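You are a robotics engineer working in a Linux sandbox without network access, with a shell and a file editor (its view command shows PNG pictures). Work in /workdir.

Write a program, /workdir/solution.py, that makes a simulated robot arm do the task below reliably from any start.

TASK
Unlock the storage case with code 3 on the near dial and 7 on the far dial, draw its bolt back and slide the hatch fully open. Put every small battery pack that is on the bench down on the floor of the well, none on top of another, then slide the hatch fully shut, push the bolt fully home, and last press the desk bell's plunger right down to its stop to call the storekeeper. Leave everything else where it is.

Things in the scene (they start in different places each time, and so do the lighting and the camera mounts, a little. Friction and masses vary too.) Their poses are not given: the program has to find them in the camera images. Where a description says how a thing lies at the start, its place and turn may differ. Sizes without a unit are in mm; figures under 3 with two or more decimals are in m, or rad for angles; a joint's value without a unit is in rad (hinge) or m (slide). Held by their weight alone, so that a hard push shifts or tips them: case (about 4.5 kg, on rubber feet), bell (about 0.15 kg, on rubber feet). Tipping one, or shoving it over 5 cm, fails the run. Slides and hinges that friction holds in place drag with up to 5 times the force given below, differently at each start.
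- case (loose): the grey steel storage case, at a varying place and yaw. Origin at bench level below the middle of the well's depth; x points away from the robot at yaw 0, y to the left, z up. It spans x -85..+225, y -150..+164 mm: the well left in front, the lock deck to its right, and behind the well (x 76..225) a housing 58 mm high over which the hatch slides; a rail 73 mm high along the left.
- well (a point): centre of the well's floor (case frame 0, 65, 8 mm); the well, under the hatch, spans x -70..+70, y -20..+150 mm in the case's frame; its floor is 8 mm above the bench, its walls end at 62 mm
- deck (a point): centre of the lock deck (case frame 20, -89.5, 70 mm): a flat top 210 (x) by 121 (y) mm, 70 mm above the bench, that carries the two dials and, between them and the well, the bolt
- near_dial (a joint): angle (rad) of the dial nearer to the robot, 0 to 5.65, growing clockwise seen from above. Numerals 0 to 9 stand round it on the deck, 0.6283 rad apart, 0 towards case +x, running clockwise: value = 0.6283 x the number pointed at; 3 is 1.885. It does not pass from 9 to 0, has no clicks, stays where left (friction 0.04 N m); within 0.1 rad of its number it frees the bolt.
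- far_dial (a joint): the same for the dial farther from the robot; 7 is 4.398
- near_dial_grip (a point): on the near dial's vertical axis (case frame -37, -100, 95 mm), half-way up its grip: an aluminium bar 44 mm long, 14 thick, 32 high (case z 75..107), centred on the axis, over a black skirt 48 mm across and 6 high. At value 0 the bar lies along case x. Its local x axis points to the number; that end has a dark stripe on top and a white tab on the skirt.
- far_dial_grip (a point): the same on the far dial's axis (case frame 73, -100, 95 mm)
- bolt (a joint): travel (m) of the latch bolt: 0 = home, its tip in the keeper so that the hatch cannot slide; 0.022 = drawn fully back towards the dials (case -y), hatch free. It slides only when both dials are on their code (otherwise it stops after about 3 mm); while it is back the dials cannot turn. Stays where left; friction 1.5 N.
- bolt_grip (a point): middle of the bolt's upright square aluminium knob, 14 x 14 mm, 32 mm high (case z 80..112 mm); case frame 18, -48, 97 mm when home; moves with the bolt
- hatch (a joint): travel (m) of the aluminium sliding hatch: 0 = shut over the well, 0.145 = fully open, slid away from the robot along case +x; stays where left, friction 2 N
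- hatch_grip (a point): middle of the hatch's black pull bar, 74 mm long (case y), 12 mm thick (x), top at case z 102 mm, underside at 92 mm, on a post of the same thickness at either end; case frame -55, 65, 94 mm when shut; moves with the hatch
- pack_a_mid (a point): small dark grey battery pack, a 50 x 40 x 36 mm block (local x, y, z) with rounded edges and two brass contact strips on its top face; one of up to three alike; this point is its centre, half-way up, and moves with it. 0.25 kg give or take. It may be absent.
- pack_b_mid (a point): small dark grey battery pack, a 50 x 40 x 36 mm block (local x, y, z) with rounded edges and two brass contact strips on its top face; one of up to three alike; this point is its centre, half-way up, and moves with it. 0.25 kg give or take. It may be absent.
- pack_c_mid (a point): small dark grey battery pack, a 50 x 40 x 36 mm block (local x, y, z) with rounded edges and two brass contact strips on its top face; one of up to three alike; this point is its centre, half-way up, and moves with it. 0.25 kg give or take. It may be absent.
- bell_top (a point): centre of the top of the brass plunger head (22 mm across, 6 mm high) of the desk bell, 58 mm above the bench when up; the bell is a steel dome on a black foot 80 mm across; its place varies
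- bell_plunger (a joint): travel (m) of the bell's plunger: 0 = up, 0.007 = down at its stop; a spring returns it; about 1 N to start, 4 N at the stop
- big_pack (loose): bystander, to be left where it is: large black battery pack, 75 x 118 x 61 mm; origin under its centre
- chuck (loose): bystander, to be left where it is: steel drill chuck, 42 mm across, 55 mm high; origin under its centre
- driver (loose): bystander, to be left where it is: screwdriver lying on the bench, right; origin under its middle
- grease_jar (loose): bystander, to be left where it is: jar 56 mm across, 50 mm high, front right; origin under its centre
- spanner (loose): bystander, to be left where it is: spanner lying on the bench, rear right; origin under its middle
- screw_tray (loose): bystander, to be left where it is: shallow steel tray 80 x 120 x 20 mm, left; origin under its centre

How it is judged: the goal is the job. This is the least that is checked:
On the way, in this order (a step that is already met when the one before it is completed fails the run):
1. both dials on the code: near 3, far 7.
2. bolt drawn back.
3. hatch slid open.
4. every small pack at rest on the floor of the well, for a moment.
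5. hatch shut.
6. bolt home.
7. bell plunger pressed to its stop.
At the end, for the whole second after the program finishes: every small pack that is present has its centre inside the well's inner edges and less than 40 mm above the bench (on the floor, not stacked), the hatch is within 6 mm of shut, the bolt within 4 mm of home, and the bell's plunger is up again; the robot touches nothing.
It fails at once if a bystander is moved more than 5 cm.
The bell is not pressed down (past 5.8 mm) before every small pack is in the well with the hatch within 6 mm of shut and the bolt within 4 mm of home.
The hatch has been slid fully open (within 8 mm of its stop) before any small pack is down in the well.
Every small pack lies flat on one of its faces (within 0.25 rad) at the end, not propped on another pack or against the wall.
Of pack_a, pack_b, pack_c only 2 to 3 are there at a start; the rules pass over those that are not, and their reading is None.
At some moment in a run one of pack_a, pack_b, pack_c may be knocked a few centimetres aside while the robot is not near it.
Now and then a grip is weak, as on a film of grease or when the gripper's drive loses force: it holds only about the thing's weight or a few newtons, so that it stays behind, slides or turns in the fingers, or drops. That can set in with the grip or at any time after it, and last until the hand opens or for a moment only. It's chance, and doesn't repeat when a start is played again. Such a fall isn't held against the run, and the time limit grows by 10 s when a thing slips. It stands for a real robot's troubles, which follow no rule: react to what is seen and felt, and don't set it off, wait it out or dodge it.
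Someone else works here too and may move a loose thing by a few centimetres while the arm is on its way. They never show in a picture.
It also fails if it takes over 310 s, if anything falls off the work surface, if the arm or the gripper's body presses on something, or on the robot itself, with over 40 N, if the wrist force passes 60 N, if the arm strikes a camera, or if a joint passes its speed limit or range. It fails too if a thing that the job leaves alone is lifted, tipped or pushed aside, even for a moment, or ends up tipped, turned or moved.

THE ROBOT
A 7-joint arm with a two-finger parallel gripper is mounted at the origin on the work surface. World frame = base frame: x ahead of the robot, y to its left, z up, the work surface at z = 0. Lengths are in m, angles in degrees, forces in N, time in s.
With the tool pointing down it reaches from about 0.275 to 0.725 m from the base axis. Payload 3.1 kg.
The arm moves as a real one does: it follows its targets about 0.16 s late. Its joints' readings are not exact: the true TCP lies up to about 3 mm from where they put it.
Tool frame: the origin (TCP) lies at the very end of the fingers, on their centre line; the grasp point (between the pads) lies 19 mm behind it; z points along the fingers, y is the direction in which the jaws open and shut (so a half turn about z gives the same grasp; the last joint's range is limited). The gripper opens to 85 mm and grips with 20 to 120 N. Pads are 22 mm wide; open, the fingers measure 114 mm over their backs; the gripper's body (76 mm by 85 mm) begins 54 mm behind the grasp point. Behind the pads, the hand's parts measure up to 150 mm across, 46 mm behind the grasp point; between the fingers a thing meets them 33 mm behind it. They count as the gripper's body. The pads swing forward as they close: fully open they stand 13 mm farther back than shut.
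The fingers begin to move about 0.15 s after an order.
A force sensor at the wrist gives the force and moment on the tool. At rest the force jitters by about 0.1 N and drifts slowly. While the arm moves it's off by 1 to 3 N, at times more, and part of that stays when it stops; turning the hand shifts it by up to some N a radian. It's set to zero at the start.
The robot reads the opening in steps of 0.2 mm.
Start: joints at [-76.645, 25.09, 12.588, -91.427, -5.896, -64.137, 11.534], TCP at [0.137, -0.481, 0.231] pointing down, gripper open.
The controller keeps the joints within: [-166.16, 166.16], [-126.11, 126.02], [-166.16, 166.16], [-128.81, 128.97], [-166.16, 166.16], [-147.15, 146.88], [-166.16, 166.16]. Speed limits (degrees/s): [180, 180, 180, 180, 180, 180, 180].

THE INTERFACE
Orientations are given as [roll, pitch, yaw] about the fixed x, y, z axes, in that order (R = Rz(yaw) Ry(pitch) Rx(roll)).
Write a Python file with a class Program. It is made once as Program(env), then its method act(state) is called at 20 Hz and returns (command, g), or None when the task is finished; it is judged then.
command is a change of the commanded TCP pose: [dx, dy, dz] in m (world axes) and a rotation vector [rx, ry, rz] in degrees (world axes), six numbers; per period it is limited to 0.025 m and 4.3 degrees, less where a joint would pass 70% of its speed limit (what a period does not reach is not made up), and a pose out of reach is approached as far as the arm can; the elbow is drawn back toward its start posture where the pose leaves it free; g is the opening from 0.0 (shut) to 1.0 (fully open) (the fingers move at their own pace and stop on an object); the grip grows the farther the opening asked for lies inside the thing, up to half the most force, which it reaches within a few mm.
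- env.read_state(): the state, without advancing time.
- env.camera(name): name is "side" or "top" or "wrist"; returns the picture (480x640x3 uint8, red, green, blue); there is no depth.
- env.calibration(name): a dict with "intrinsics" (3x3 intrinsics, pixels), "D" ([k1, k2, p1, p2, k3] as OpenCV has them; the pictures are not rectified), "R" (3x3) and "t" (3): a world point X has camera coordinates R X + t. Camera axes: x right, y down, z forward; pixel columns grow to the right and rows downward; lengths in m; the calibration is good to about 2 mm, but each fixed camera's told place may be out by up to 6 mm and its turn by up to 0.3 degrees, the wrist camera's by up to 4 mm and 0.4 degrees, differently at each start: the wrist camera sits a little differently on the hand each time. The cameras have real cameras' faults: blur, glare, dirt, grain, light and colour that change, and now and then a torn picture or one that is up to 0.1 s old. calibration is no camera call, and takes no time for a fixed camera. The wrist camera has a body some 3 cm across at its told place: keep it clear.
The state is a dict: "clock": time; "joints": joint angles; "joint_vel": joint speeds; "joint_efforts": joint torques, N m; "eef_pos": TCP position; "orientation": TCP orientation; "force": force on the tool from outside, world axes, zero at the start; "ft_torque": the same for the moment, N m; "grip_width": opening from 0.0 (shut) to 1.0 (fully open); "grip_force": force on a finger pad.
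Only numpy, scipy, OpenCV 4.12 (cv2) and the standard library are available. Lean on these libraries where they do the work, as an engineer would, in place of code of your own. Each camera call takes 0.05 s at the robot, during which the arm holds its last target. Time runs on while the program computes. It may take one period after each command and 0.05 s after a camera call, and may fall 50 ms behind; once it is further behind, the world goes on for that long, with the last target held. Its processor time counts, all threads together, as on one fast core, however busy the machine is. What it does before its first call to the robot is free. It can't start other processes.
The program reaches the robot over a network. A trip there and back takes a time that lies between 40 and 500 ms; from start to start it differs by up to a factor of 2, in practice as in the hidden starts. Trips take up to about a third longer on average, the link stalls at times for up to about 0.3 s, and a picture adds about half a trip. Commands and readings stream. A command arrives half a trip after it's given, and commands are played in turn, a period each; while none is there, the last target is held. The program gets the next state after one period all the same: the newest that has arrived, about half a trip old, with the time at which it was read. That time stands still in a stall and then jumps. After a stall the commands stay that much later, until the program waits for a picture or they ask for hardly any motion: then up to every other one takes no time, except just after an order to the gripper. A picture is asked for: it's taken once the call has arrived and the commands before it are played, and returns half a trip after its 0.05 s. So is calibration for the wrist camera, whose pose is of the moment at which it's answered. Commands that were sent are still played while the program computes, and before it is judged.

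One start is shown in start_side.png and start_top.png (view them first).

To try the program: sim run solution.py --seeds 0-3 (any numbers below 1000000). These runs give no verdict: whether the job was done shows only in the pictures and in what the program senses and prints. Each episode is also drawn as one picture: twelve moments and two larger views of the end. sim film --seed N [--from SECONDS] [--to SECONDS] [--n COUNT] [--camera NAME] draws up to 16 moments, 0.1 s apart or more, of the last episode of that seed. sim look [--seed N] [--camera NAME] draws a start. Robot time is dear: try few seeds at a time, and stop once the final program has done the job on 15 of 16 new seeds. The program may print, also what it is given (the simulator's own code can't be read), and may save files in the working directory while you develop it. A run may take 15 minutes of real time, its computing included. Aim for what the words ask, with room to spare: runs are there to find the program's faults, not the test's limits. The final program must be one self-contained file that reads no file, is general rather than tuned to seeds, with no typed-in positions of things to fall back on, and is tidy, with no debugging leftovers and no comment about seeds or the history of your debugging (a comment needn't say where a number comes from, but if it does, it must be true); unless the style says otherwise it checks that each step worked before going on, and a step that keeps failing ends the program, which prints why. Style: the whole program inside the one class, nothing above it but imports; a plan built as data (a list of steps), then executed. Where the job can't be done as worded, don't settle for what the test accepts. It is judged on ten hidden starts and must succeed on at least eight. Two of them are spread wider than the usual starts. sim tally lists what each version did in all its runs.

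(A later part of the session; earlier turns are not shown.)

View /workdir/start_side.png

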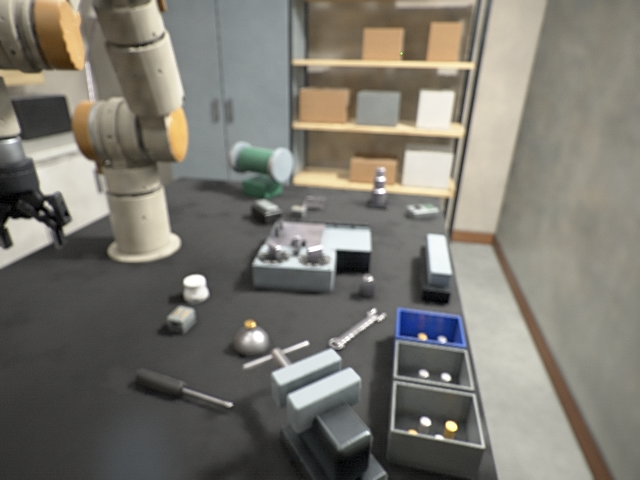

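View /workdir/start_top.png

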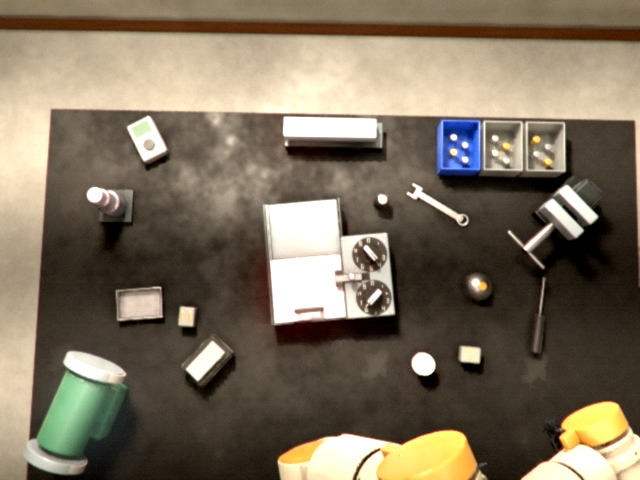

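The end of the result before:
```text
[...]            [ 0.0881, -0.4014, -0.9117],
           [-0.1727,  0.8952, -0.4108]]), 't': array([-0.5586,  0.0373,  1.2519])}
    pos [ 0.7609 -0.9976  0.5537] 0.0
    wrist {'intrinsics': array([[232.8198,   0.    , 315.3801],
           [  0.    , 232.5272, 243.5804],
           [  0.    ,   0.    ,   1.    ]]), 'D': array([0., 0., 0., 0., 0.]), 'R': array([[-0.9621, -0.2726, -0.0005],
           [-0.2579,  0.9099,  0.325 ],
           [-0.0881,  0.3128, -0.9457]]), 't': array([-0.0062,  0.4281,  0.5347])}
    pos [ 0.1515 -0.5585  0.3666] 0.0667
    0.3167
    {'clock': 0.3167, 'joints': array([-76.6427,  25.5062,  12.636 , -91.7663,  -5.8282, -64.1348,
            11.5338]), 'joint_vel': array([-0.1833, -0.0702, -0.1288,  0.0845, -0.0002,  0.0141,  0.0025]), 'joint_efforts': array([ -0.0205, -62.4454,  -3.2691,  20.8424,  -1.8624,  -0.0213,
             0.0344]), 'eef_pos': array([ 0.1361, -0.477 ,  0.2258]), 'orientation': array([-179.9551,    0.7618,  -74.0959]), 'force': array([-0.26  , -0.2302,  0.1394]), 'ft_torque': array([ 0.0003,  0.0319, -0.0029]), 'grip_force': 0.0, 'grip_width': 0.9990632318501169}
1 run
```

```bash
cd /workdir; mkdir -p looks; for s in 0 1 2 3 4 5 6 7; do cp pics/look_$((s+1)).png looks/top_$s.png; done; time (for s in $(seq 8 39); do f=$(sim look --seed $s --camera top | awk '{print $2}'); cp $f looks/top_$s.png; done); sim tally
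python3 - <<'E'
import cv2,numpy as np
for k in range(2):
    ims=[cv2.imread(f'looks/top_{s}.png')[100:440,60:600] for s in range(8+16*k,24+16*k)]
    cv2.imwrite(f'm{k}.png',np.vstack([np.hstack(ims[i:i+4]) for i in range(0,16,4)]))
E
```

View /workdir/m0.png

View /workdir/m1.png

```text
version 1, p0.py: 1 runs, on seeds 0; peak wrist force 0 N, highest fall 0 mm, largest shift of a thing to be left alone 0 mm
The program as it stands hasn't run.

real	1m3.198s
user	0m0.813s
sys	0m0.194s
```

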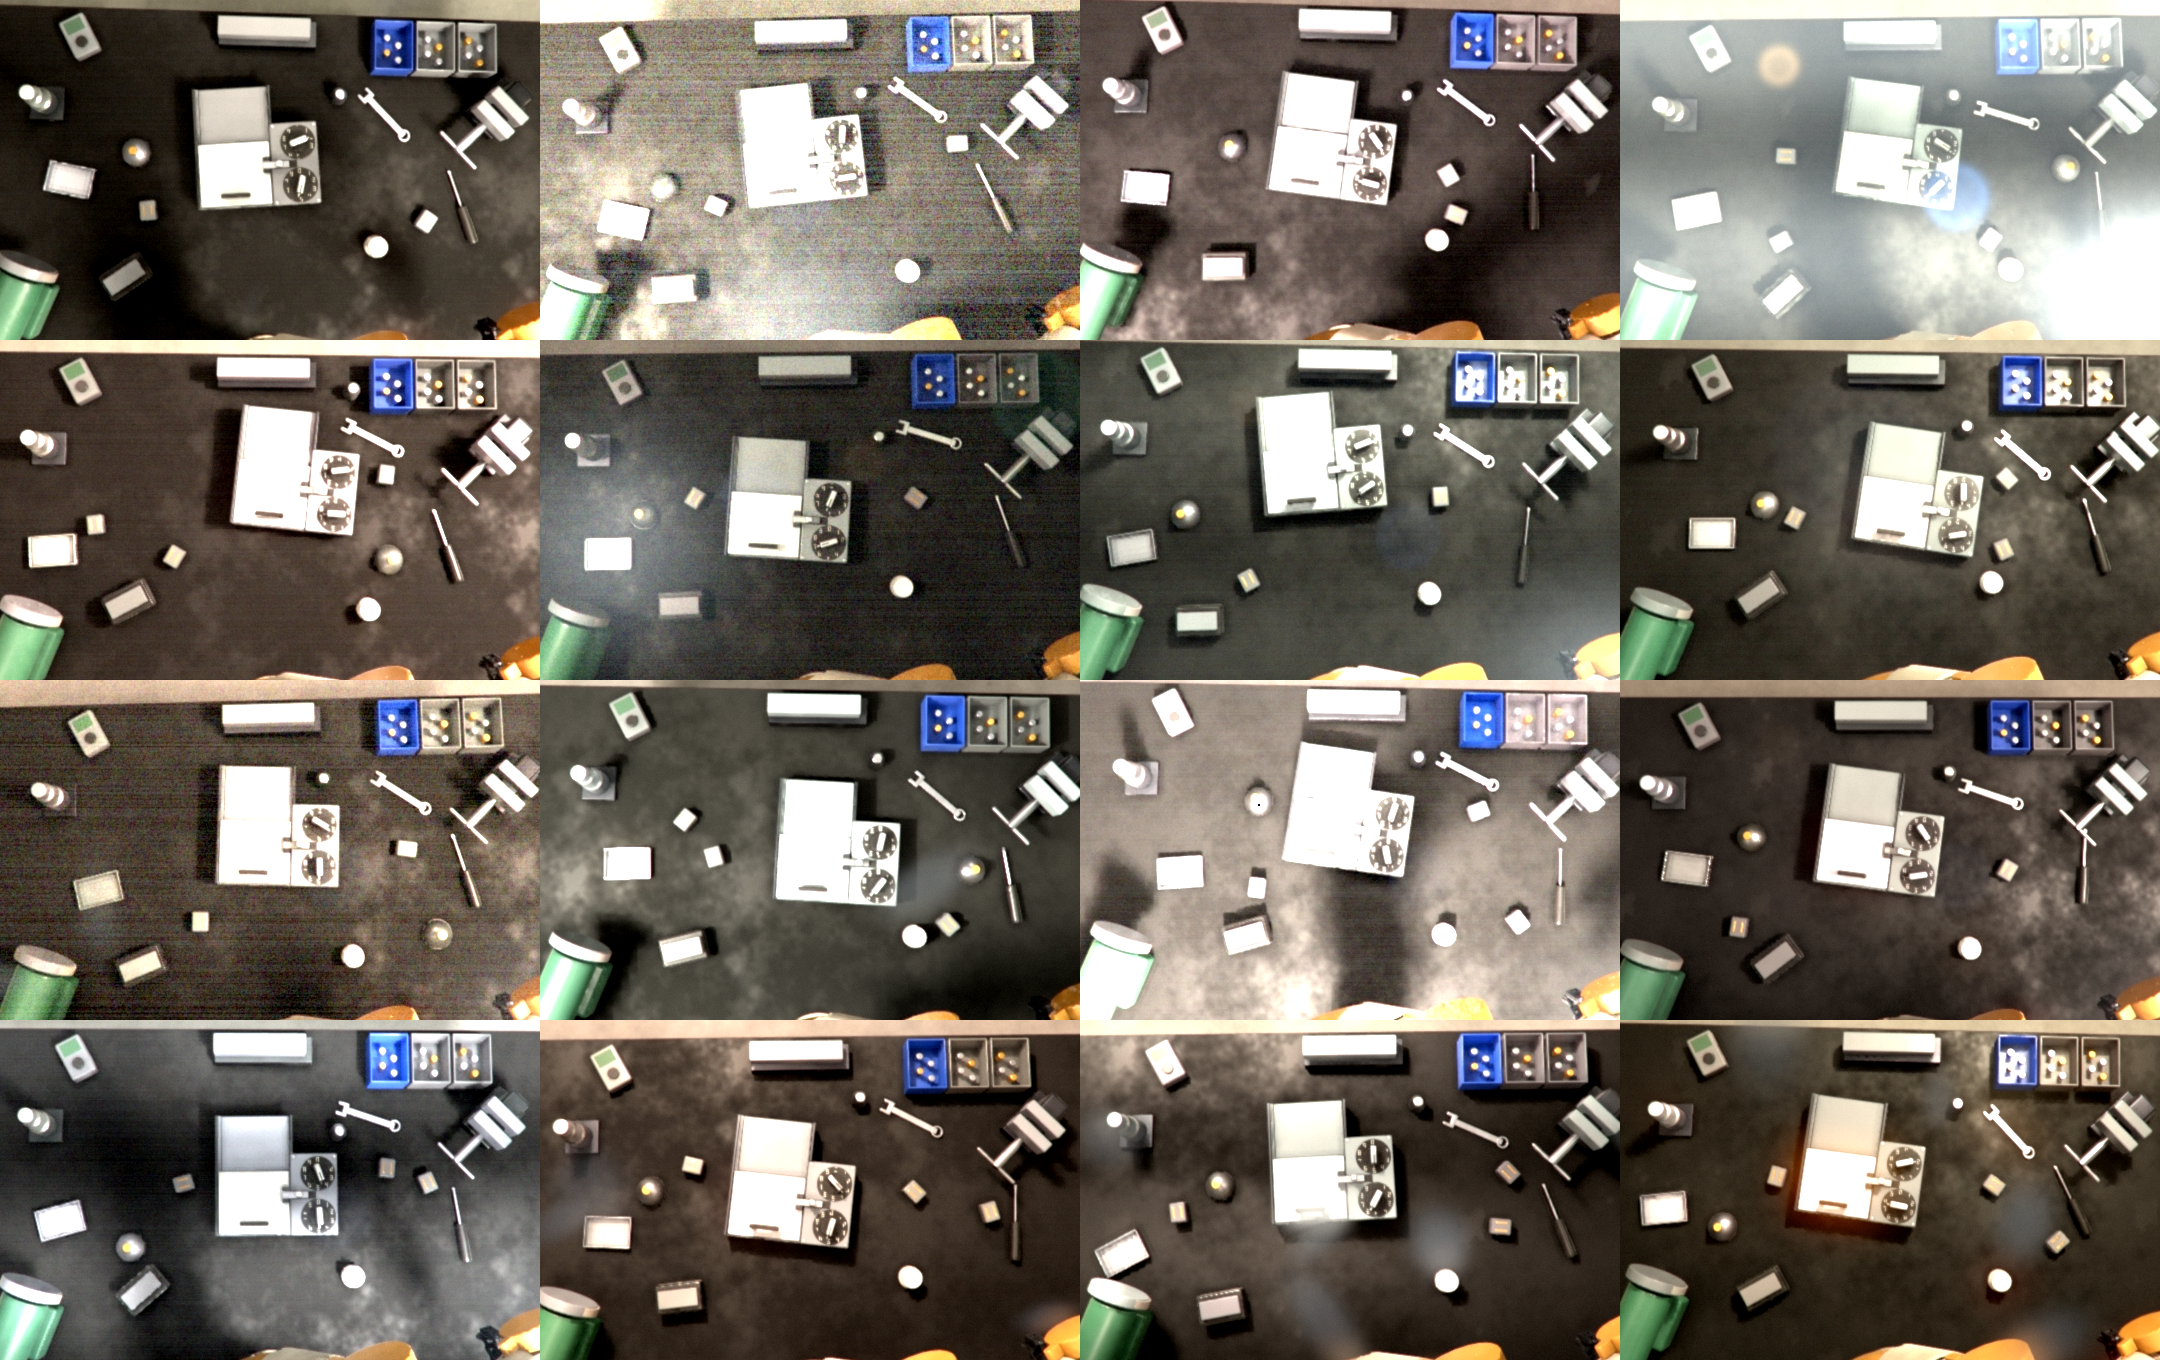

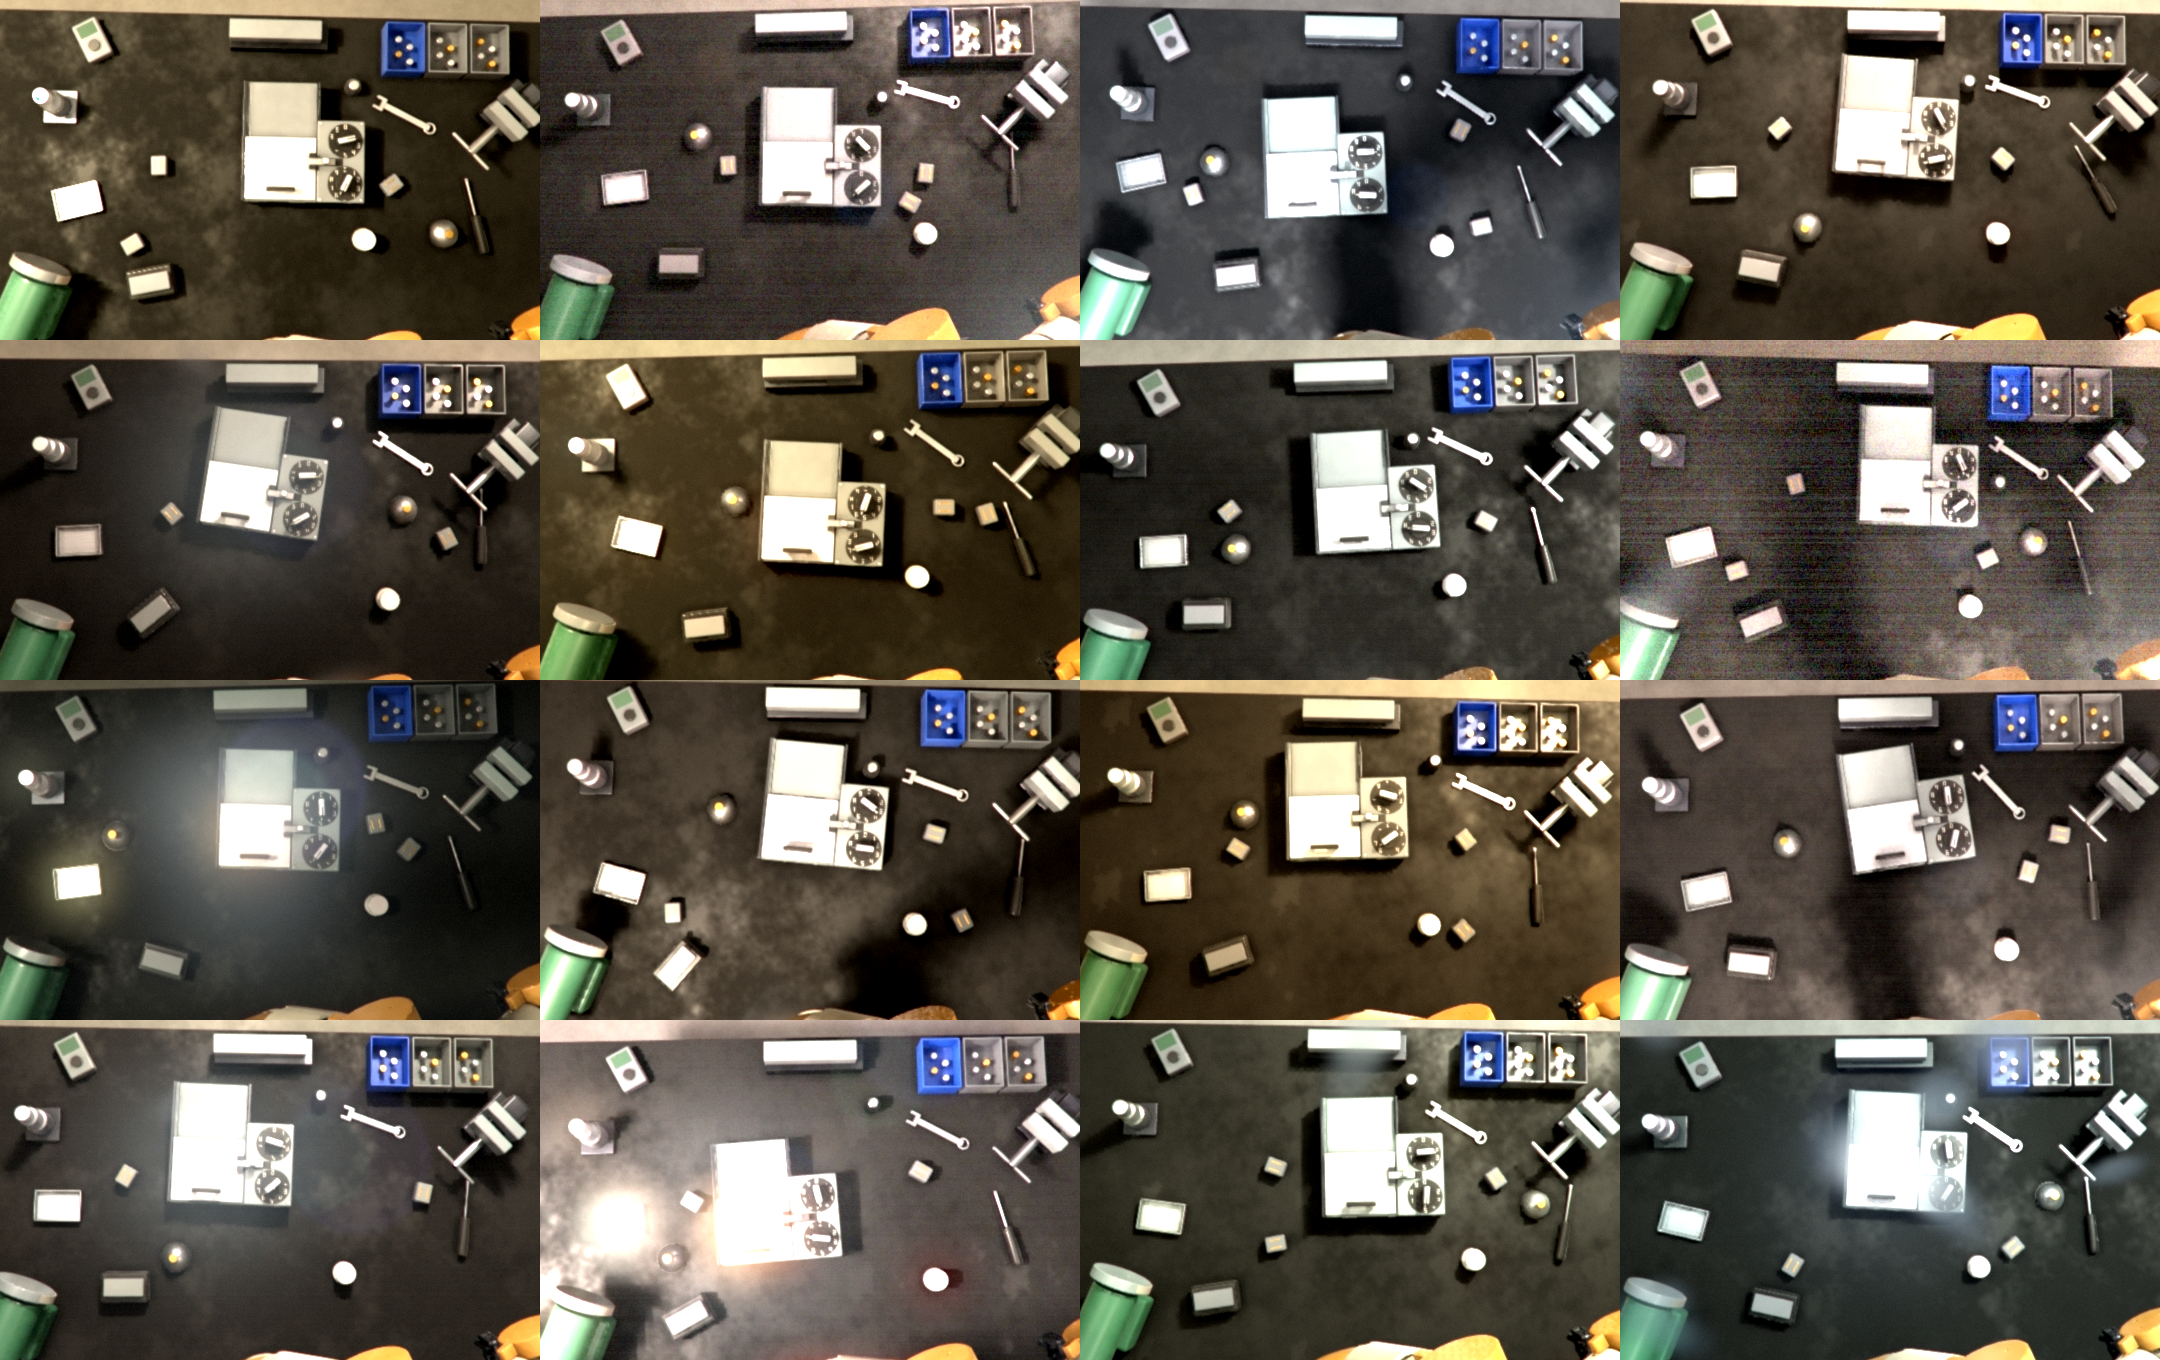

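```bash
cd /workdir; cat > p1.py <<'E'
import numpy as np, pickle, time, cv2, os
from scipy.spatial.transform import Rotation as Rot
class Program:
    def __init__(s, env):
        s.env=env; np.set_printoptions(precision=4,suppress=True)
        s.st=env.read_state(); s.p=s.st['eef_pos'].copy(); s.R=Rot.from_euler('xyz',s.st['orientation'],degrees=True); s.g=1.
        s.yaw=s.st['orientation'][2]
        s.shots=[]; s.log=[]; s.gen=s.run()
    def act(s,st):
        s.st=st; s.log.append((st,s.p.copy(),s.yaw,s.g))
        return next(s.gen,None)
    def step(s,p,yaw):
        R=Rot.from_euler('xyz',[180,0,yaw],degrees=True)
        c=np.r_[p-s.p,(R*s.R.inv()).as_rotvec(degrees=True)]
        s.p=np.array(p);s.R=R;s.yaw=yaw
        return c,s.g
    def move(s,p,yaw,v=0.25,w=50):
        p=np.array(p);p0=s.p.copy();y0=s.yaw
        n=int(20*max(np.linalg.norm(p-p0)/v,abs(yaw-y0)/w,0.4))
        for i in range(1,n+1):
            a=i/n;a=a*a*(3-2*a)
            yield s.step(p0+a*(p-p0),y0+a*(yaw-y0))
    def wait(s,t):
        for i in range(int(t*20)): yield s.step(s.p,s.yaw)
    def shot(s,n):
        im=s.env.camera(n);c=s.env.calibration(n);v=dict(im=im,name=n,st=s.env.read_state(),cmd=(s.p.copy(),s.yaw),**c);s.shots.append(v);return v
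    def ortho(s,v,z,x0,x1,y0,y1,res):
        X,Y=np.meshgrid(np.arange(x0,x1,res),np.arange(y0,y1,res),indexing='ij')
        P=np.stack([X,Y,0*X+z],-1)@v['R'].T+v['t'];K=v['intrinsics']
        u=(P[...,:2]/P[...,2:]*[K[0,0],K[1,1]]+K[:2,2]).astype('f4')
        return cv2.remap(v['im'].mean(2).astype('f4'),u,None,cv2.INTER_LINEAR)
    def case(s,v):
        res=.004;o=s.ortho(v,.07,.05,1.0,-.55,.55,res);best=(-1,)
        a=np.arange(-50,51)*res;X,Y=np.meshgrid(a+.07,a,indexing='ij')
        for yaw in np.radians(np.arange(-40,41,2)):
            x=X*np.cos(yaw)+Y*np.sin(yaw);y=-X*np.sin(yaw)+Y*np.cos(yaw)
            T=((x>-.085)&(((x<.225)&(y>-.029)&(y<.16))|((x<.125)&(y>-.15)&(y<0))))&(np.hypot(x+.037,y+.1)>.046)&(np.hypot(x-.073,y+.1)>.046)
            r=cv2.matchTemplate(o,T.astype('f4'),cv2.TM_CCOEFF_NORMED);_,m,_,l=cv2.minMaxLoc(r)
            if m>best[0]:best=(m,.05+(l[1]+50)*res-.07,-.55+(l[0]+50)*res,yaw)
        return best
    def run(s):
        for i in range(3): v=s.shot('top')
        s.shot('side')
        m,x,y,th=s.case(v);print(m,x,y,np.degrees(th))
        W=lambda a,b,z:np.array([x+a*np.cos(th)-b*np.sin(th),y+a*np.sin(th)+b*np.cos(th),z]);d=np.degrees(th)
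        for p,yaw,g in [([.38,-.33,.2],-40,1),(W(.018,-.08,.15),d-90,1),(W(-.02,-.1,.15),d,1),(W(.018,-.12,.15),d+90,1),(W(.018,-.12,.13),d+90,.4),(W(-.05,.06,.14),d+0,0),([.38,.33,.2],40,1),([.40,.35,.1],40,1)]:
            s.g=g
            yield from s.move(p,yaw)
            yield from s.wait(.6)
            v=s.shot('wrist');st=v['st']
            Rt=Rot.from_euler('xyz',st['orientation'],degrees=True).as_matrix()
            print(st['clock'],st['eef_pos']-s.p,st['orientation'],yaw,st['joints'],'\n   cam',Rt.T@(-v['R'].T@v['t']-st['eef_pos']),Rot.from_matrix(Rt.T@v['R'].T).as_euler('xyz',degrees=True),st['force'])
        pickle.dump(dict(shots=s.shots,log=s.log,case=(x,y,th)),open('data/p1_%d_%d.pkl'%(x*1000,y*1000),'wb'))
E
sim run p1.py --seeds 0; sim run p1.py --seeds 9 | head -5;  sim run p1.py --seeds 37 | head -5; ls data
```

```text
seed 0: ran (20.2 s, 0.07 s of it while the program computed)
  peaks (forces smoothed over 0.04 s; joint_speed as a share of its limit): {'wrist_N': 2.47, 'joint_speed': 0.54}
  printed:
    0.8633489608764648 0.48000000000000004 -0.08600000000000002 -8.0
    3.075 [ 0.0005 -0.0041  0.0055] [179.9242  -0.7749 -40.0384] -40 [-48.9873  25.1125  19.7622 -96.5809  -9.843  -59.2303  14.0564] 
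       cam [ 0.0807  0.0071 -0.1418] [-18.2043   0.0098  90.069 ] [-3.8822 -0.4343 -0.2354]
    5.2167 [ 0.0005 -0.0037  0.0045] [179.8573  -0.7242 -98.0714] -98.0 [-18.6799  33.3944   8.7436 -92.9763  -6.8218 -54.231   90.741 ] 
       cam [ 0.0807  0.0071 -0.1418] [-18.2049   0.0097  90.0693] [ 2.2742 -1.3308  0.068 ]
    8.0083 [ 0.0008 -0.0039  0.0056] [179.9407  -0.8206  -8.0292] -8.0 [ -30.8476   26.3246   20.1112 -105.3071  -11.5529  -49.5209    2.8062] 
       cam [ 0.0807  0.0071 -0.1418] [-18.2051   0.0097  90.0678] [-6.7826 -2.7303 -0.062 ]
    10.8417 [ 0.0006 -0.0038  0.0055] [179.9475  -0.7637  81.968 ] 82.0 [-37.7392  30.1274  28.2512 -98.8042 -15.8758 -55.183  -85.5316] 
       cam [ 0.0807  0.0071 -0.1418] [-18.2052   0.0098  90.0688] [ -5.0433 -11.828   -0.0855]
    12.225 [ 0.0003 -0.0038  0.0054] [179.9734  -0.765   81.9632] 82.0 [-33.7453  32.7309  22.6963 -97.8658 -14.2912 -52.4003 -87.4563] 
       cam [ 0.0807  0.0071 -0.1418] [-18.2053   0.0089  90.0693] [ -5.2334 -11.6027  -0.1847]
    15.0083 [ 0.0005 -0.004   0.0055] [179.9636  -0.7714  -8.0732] -8.0 [   4.8153   28.5489   -0.9403 -105.5071    0.3559  -45.201    11.839 ] 
       cam [ 0.0807  0.0071 -0.1418] [-18.2049   0.0095  90.0689] [-7.0113 -2.7559 -0.1455]
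    17.45 [ 0.0006 -0.004   0.0055] [179.9215  -0.7738  39.9747] 40 [ 35.3352  25.2798  16.4031 -96.2679  -8.3496 -58.8771  14.535 ] 
       cam [ 0.0807  0.0071 -0.1418] [-18.2059   0.01    90.0683] [-7.9033 -8.0495 -0.0121]
    18.8333 [ 0.0011 -0.004   0.0066] [179.8818  -0.8742  39.9847] 40 [ 37.4709  36.8633  13.9206 -96.4839 -11.6832 -47.2117  16.5964] 
       cam [ 0.0807  0.0071 -0.1418] [-18.2052   0.0094  90.0699] [-7.965  -7.8163  0.0464]
seed 0 drawn, picture: /workdir/pics/film_2_0.png
1 run
seed 9: ran (21.47 s, 0.06 s of it while the program computed)
  peaks (forces smoothed over 0.04 s; joint_speed as a share of its limit): {'wrist_N': 2.5, 'joint_speed': 0.5}
  printed:
    0.8305249214172363 0.548 0.026000000000000023 4.0
    3.5083 [ 0.0005 -0.004   0.0055] [179.9344  -0.7693 -40.0393] -40 [-48.9819  25.1137  19.7558 -96.5783  -9.8274 -59.2337  14.0486] 
seed 37: ran (20.2 s, 0.06 s of it while the program computed)
  peaks (forces smoothed over 0.04 s; joint_speed as a share of its limit): {'wrist_N': 2.59, 'joint_speed': 0.51}
  printed:
    0.8003386855125427 0.452 0.11399999999999999 4.0
    3.2 [ 0.0005 -0.0041  0.0055] [179.9268  -0.7744 -40.0359] -40 [-48.9837  25.1131  19.7607 -96.5792  -9.8394 -59.2311  14.0541] 
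p1_452_113.pkl
p1_480_-86.pkl
p1_548_26.pkl
```

```bash
cd /workdir; cat > show.py <<'E'
import pickle,sys,cv2,numpy as np
d=pickle.load(open(sys.argv[1],'rb'));ims=[v['im'][...,::-1].copy() for v in d['shots'] if v['name']=='wrist']
while len(ims)%3: ims.append(0*ims[0])
cv2.imwrite(sys.argv[2],np.vstack([np.hstack(ims[i:i+3]) for i in range(0,len(ims),3)]))
E
python3 show.py data/p1_480_-86.pkl m0.png; python3 show.py data/p1_548_26.pkl m1.png;python3 show.py data/p1_452_113.pkl m2.png; sim tally
```

View /workdir/m0.png

View /workdir/m1.png

View /workdir/m2.png

```text
version 1, p0.py: 1 runs, on seeds 0; peak wrist force 0 N, highest fall 0 mm, largest shift of a thing to be left alone 0 mm
version 2, p1.py: 3 runs, on seeds 0,9,37; peak wrist force 3 N, highest fall 0 mm, largest shift of a thing to be left alone 0 mm
The program as it stands hasn't run.
```

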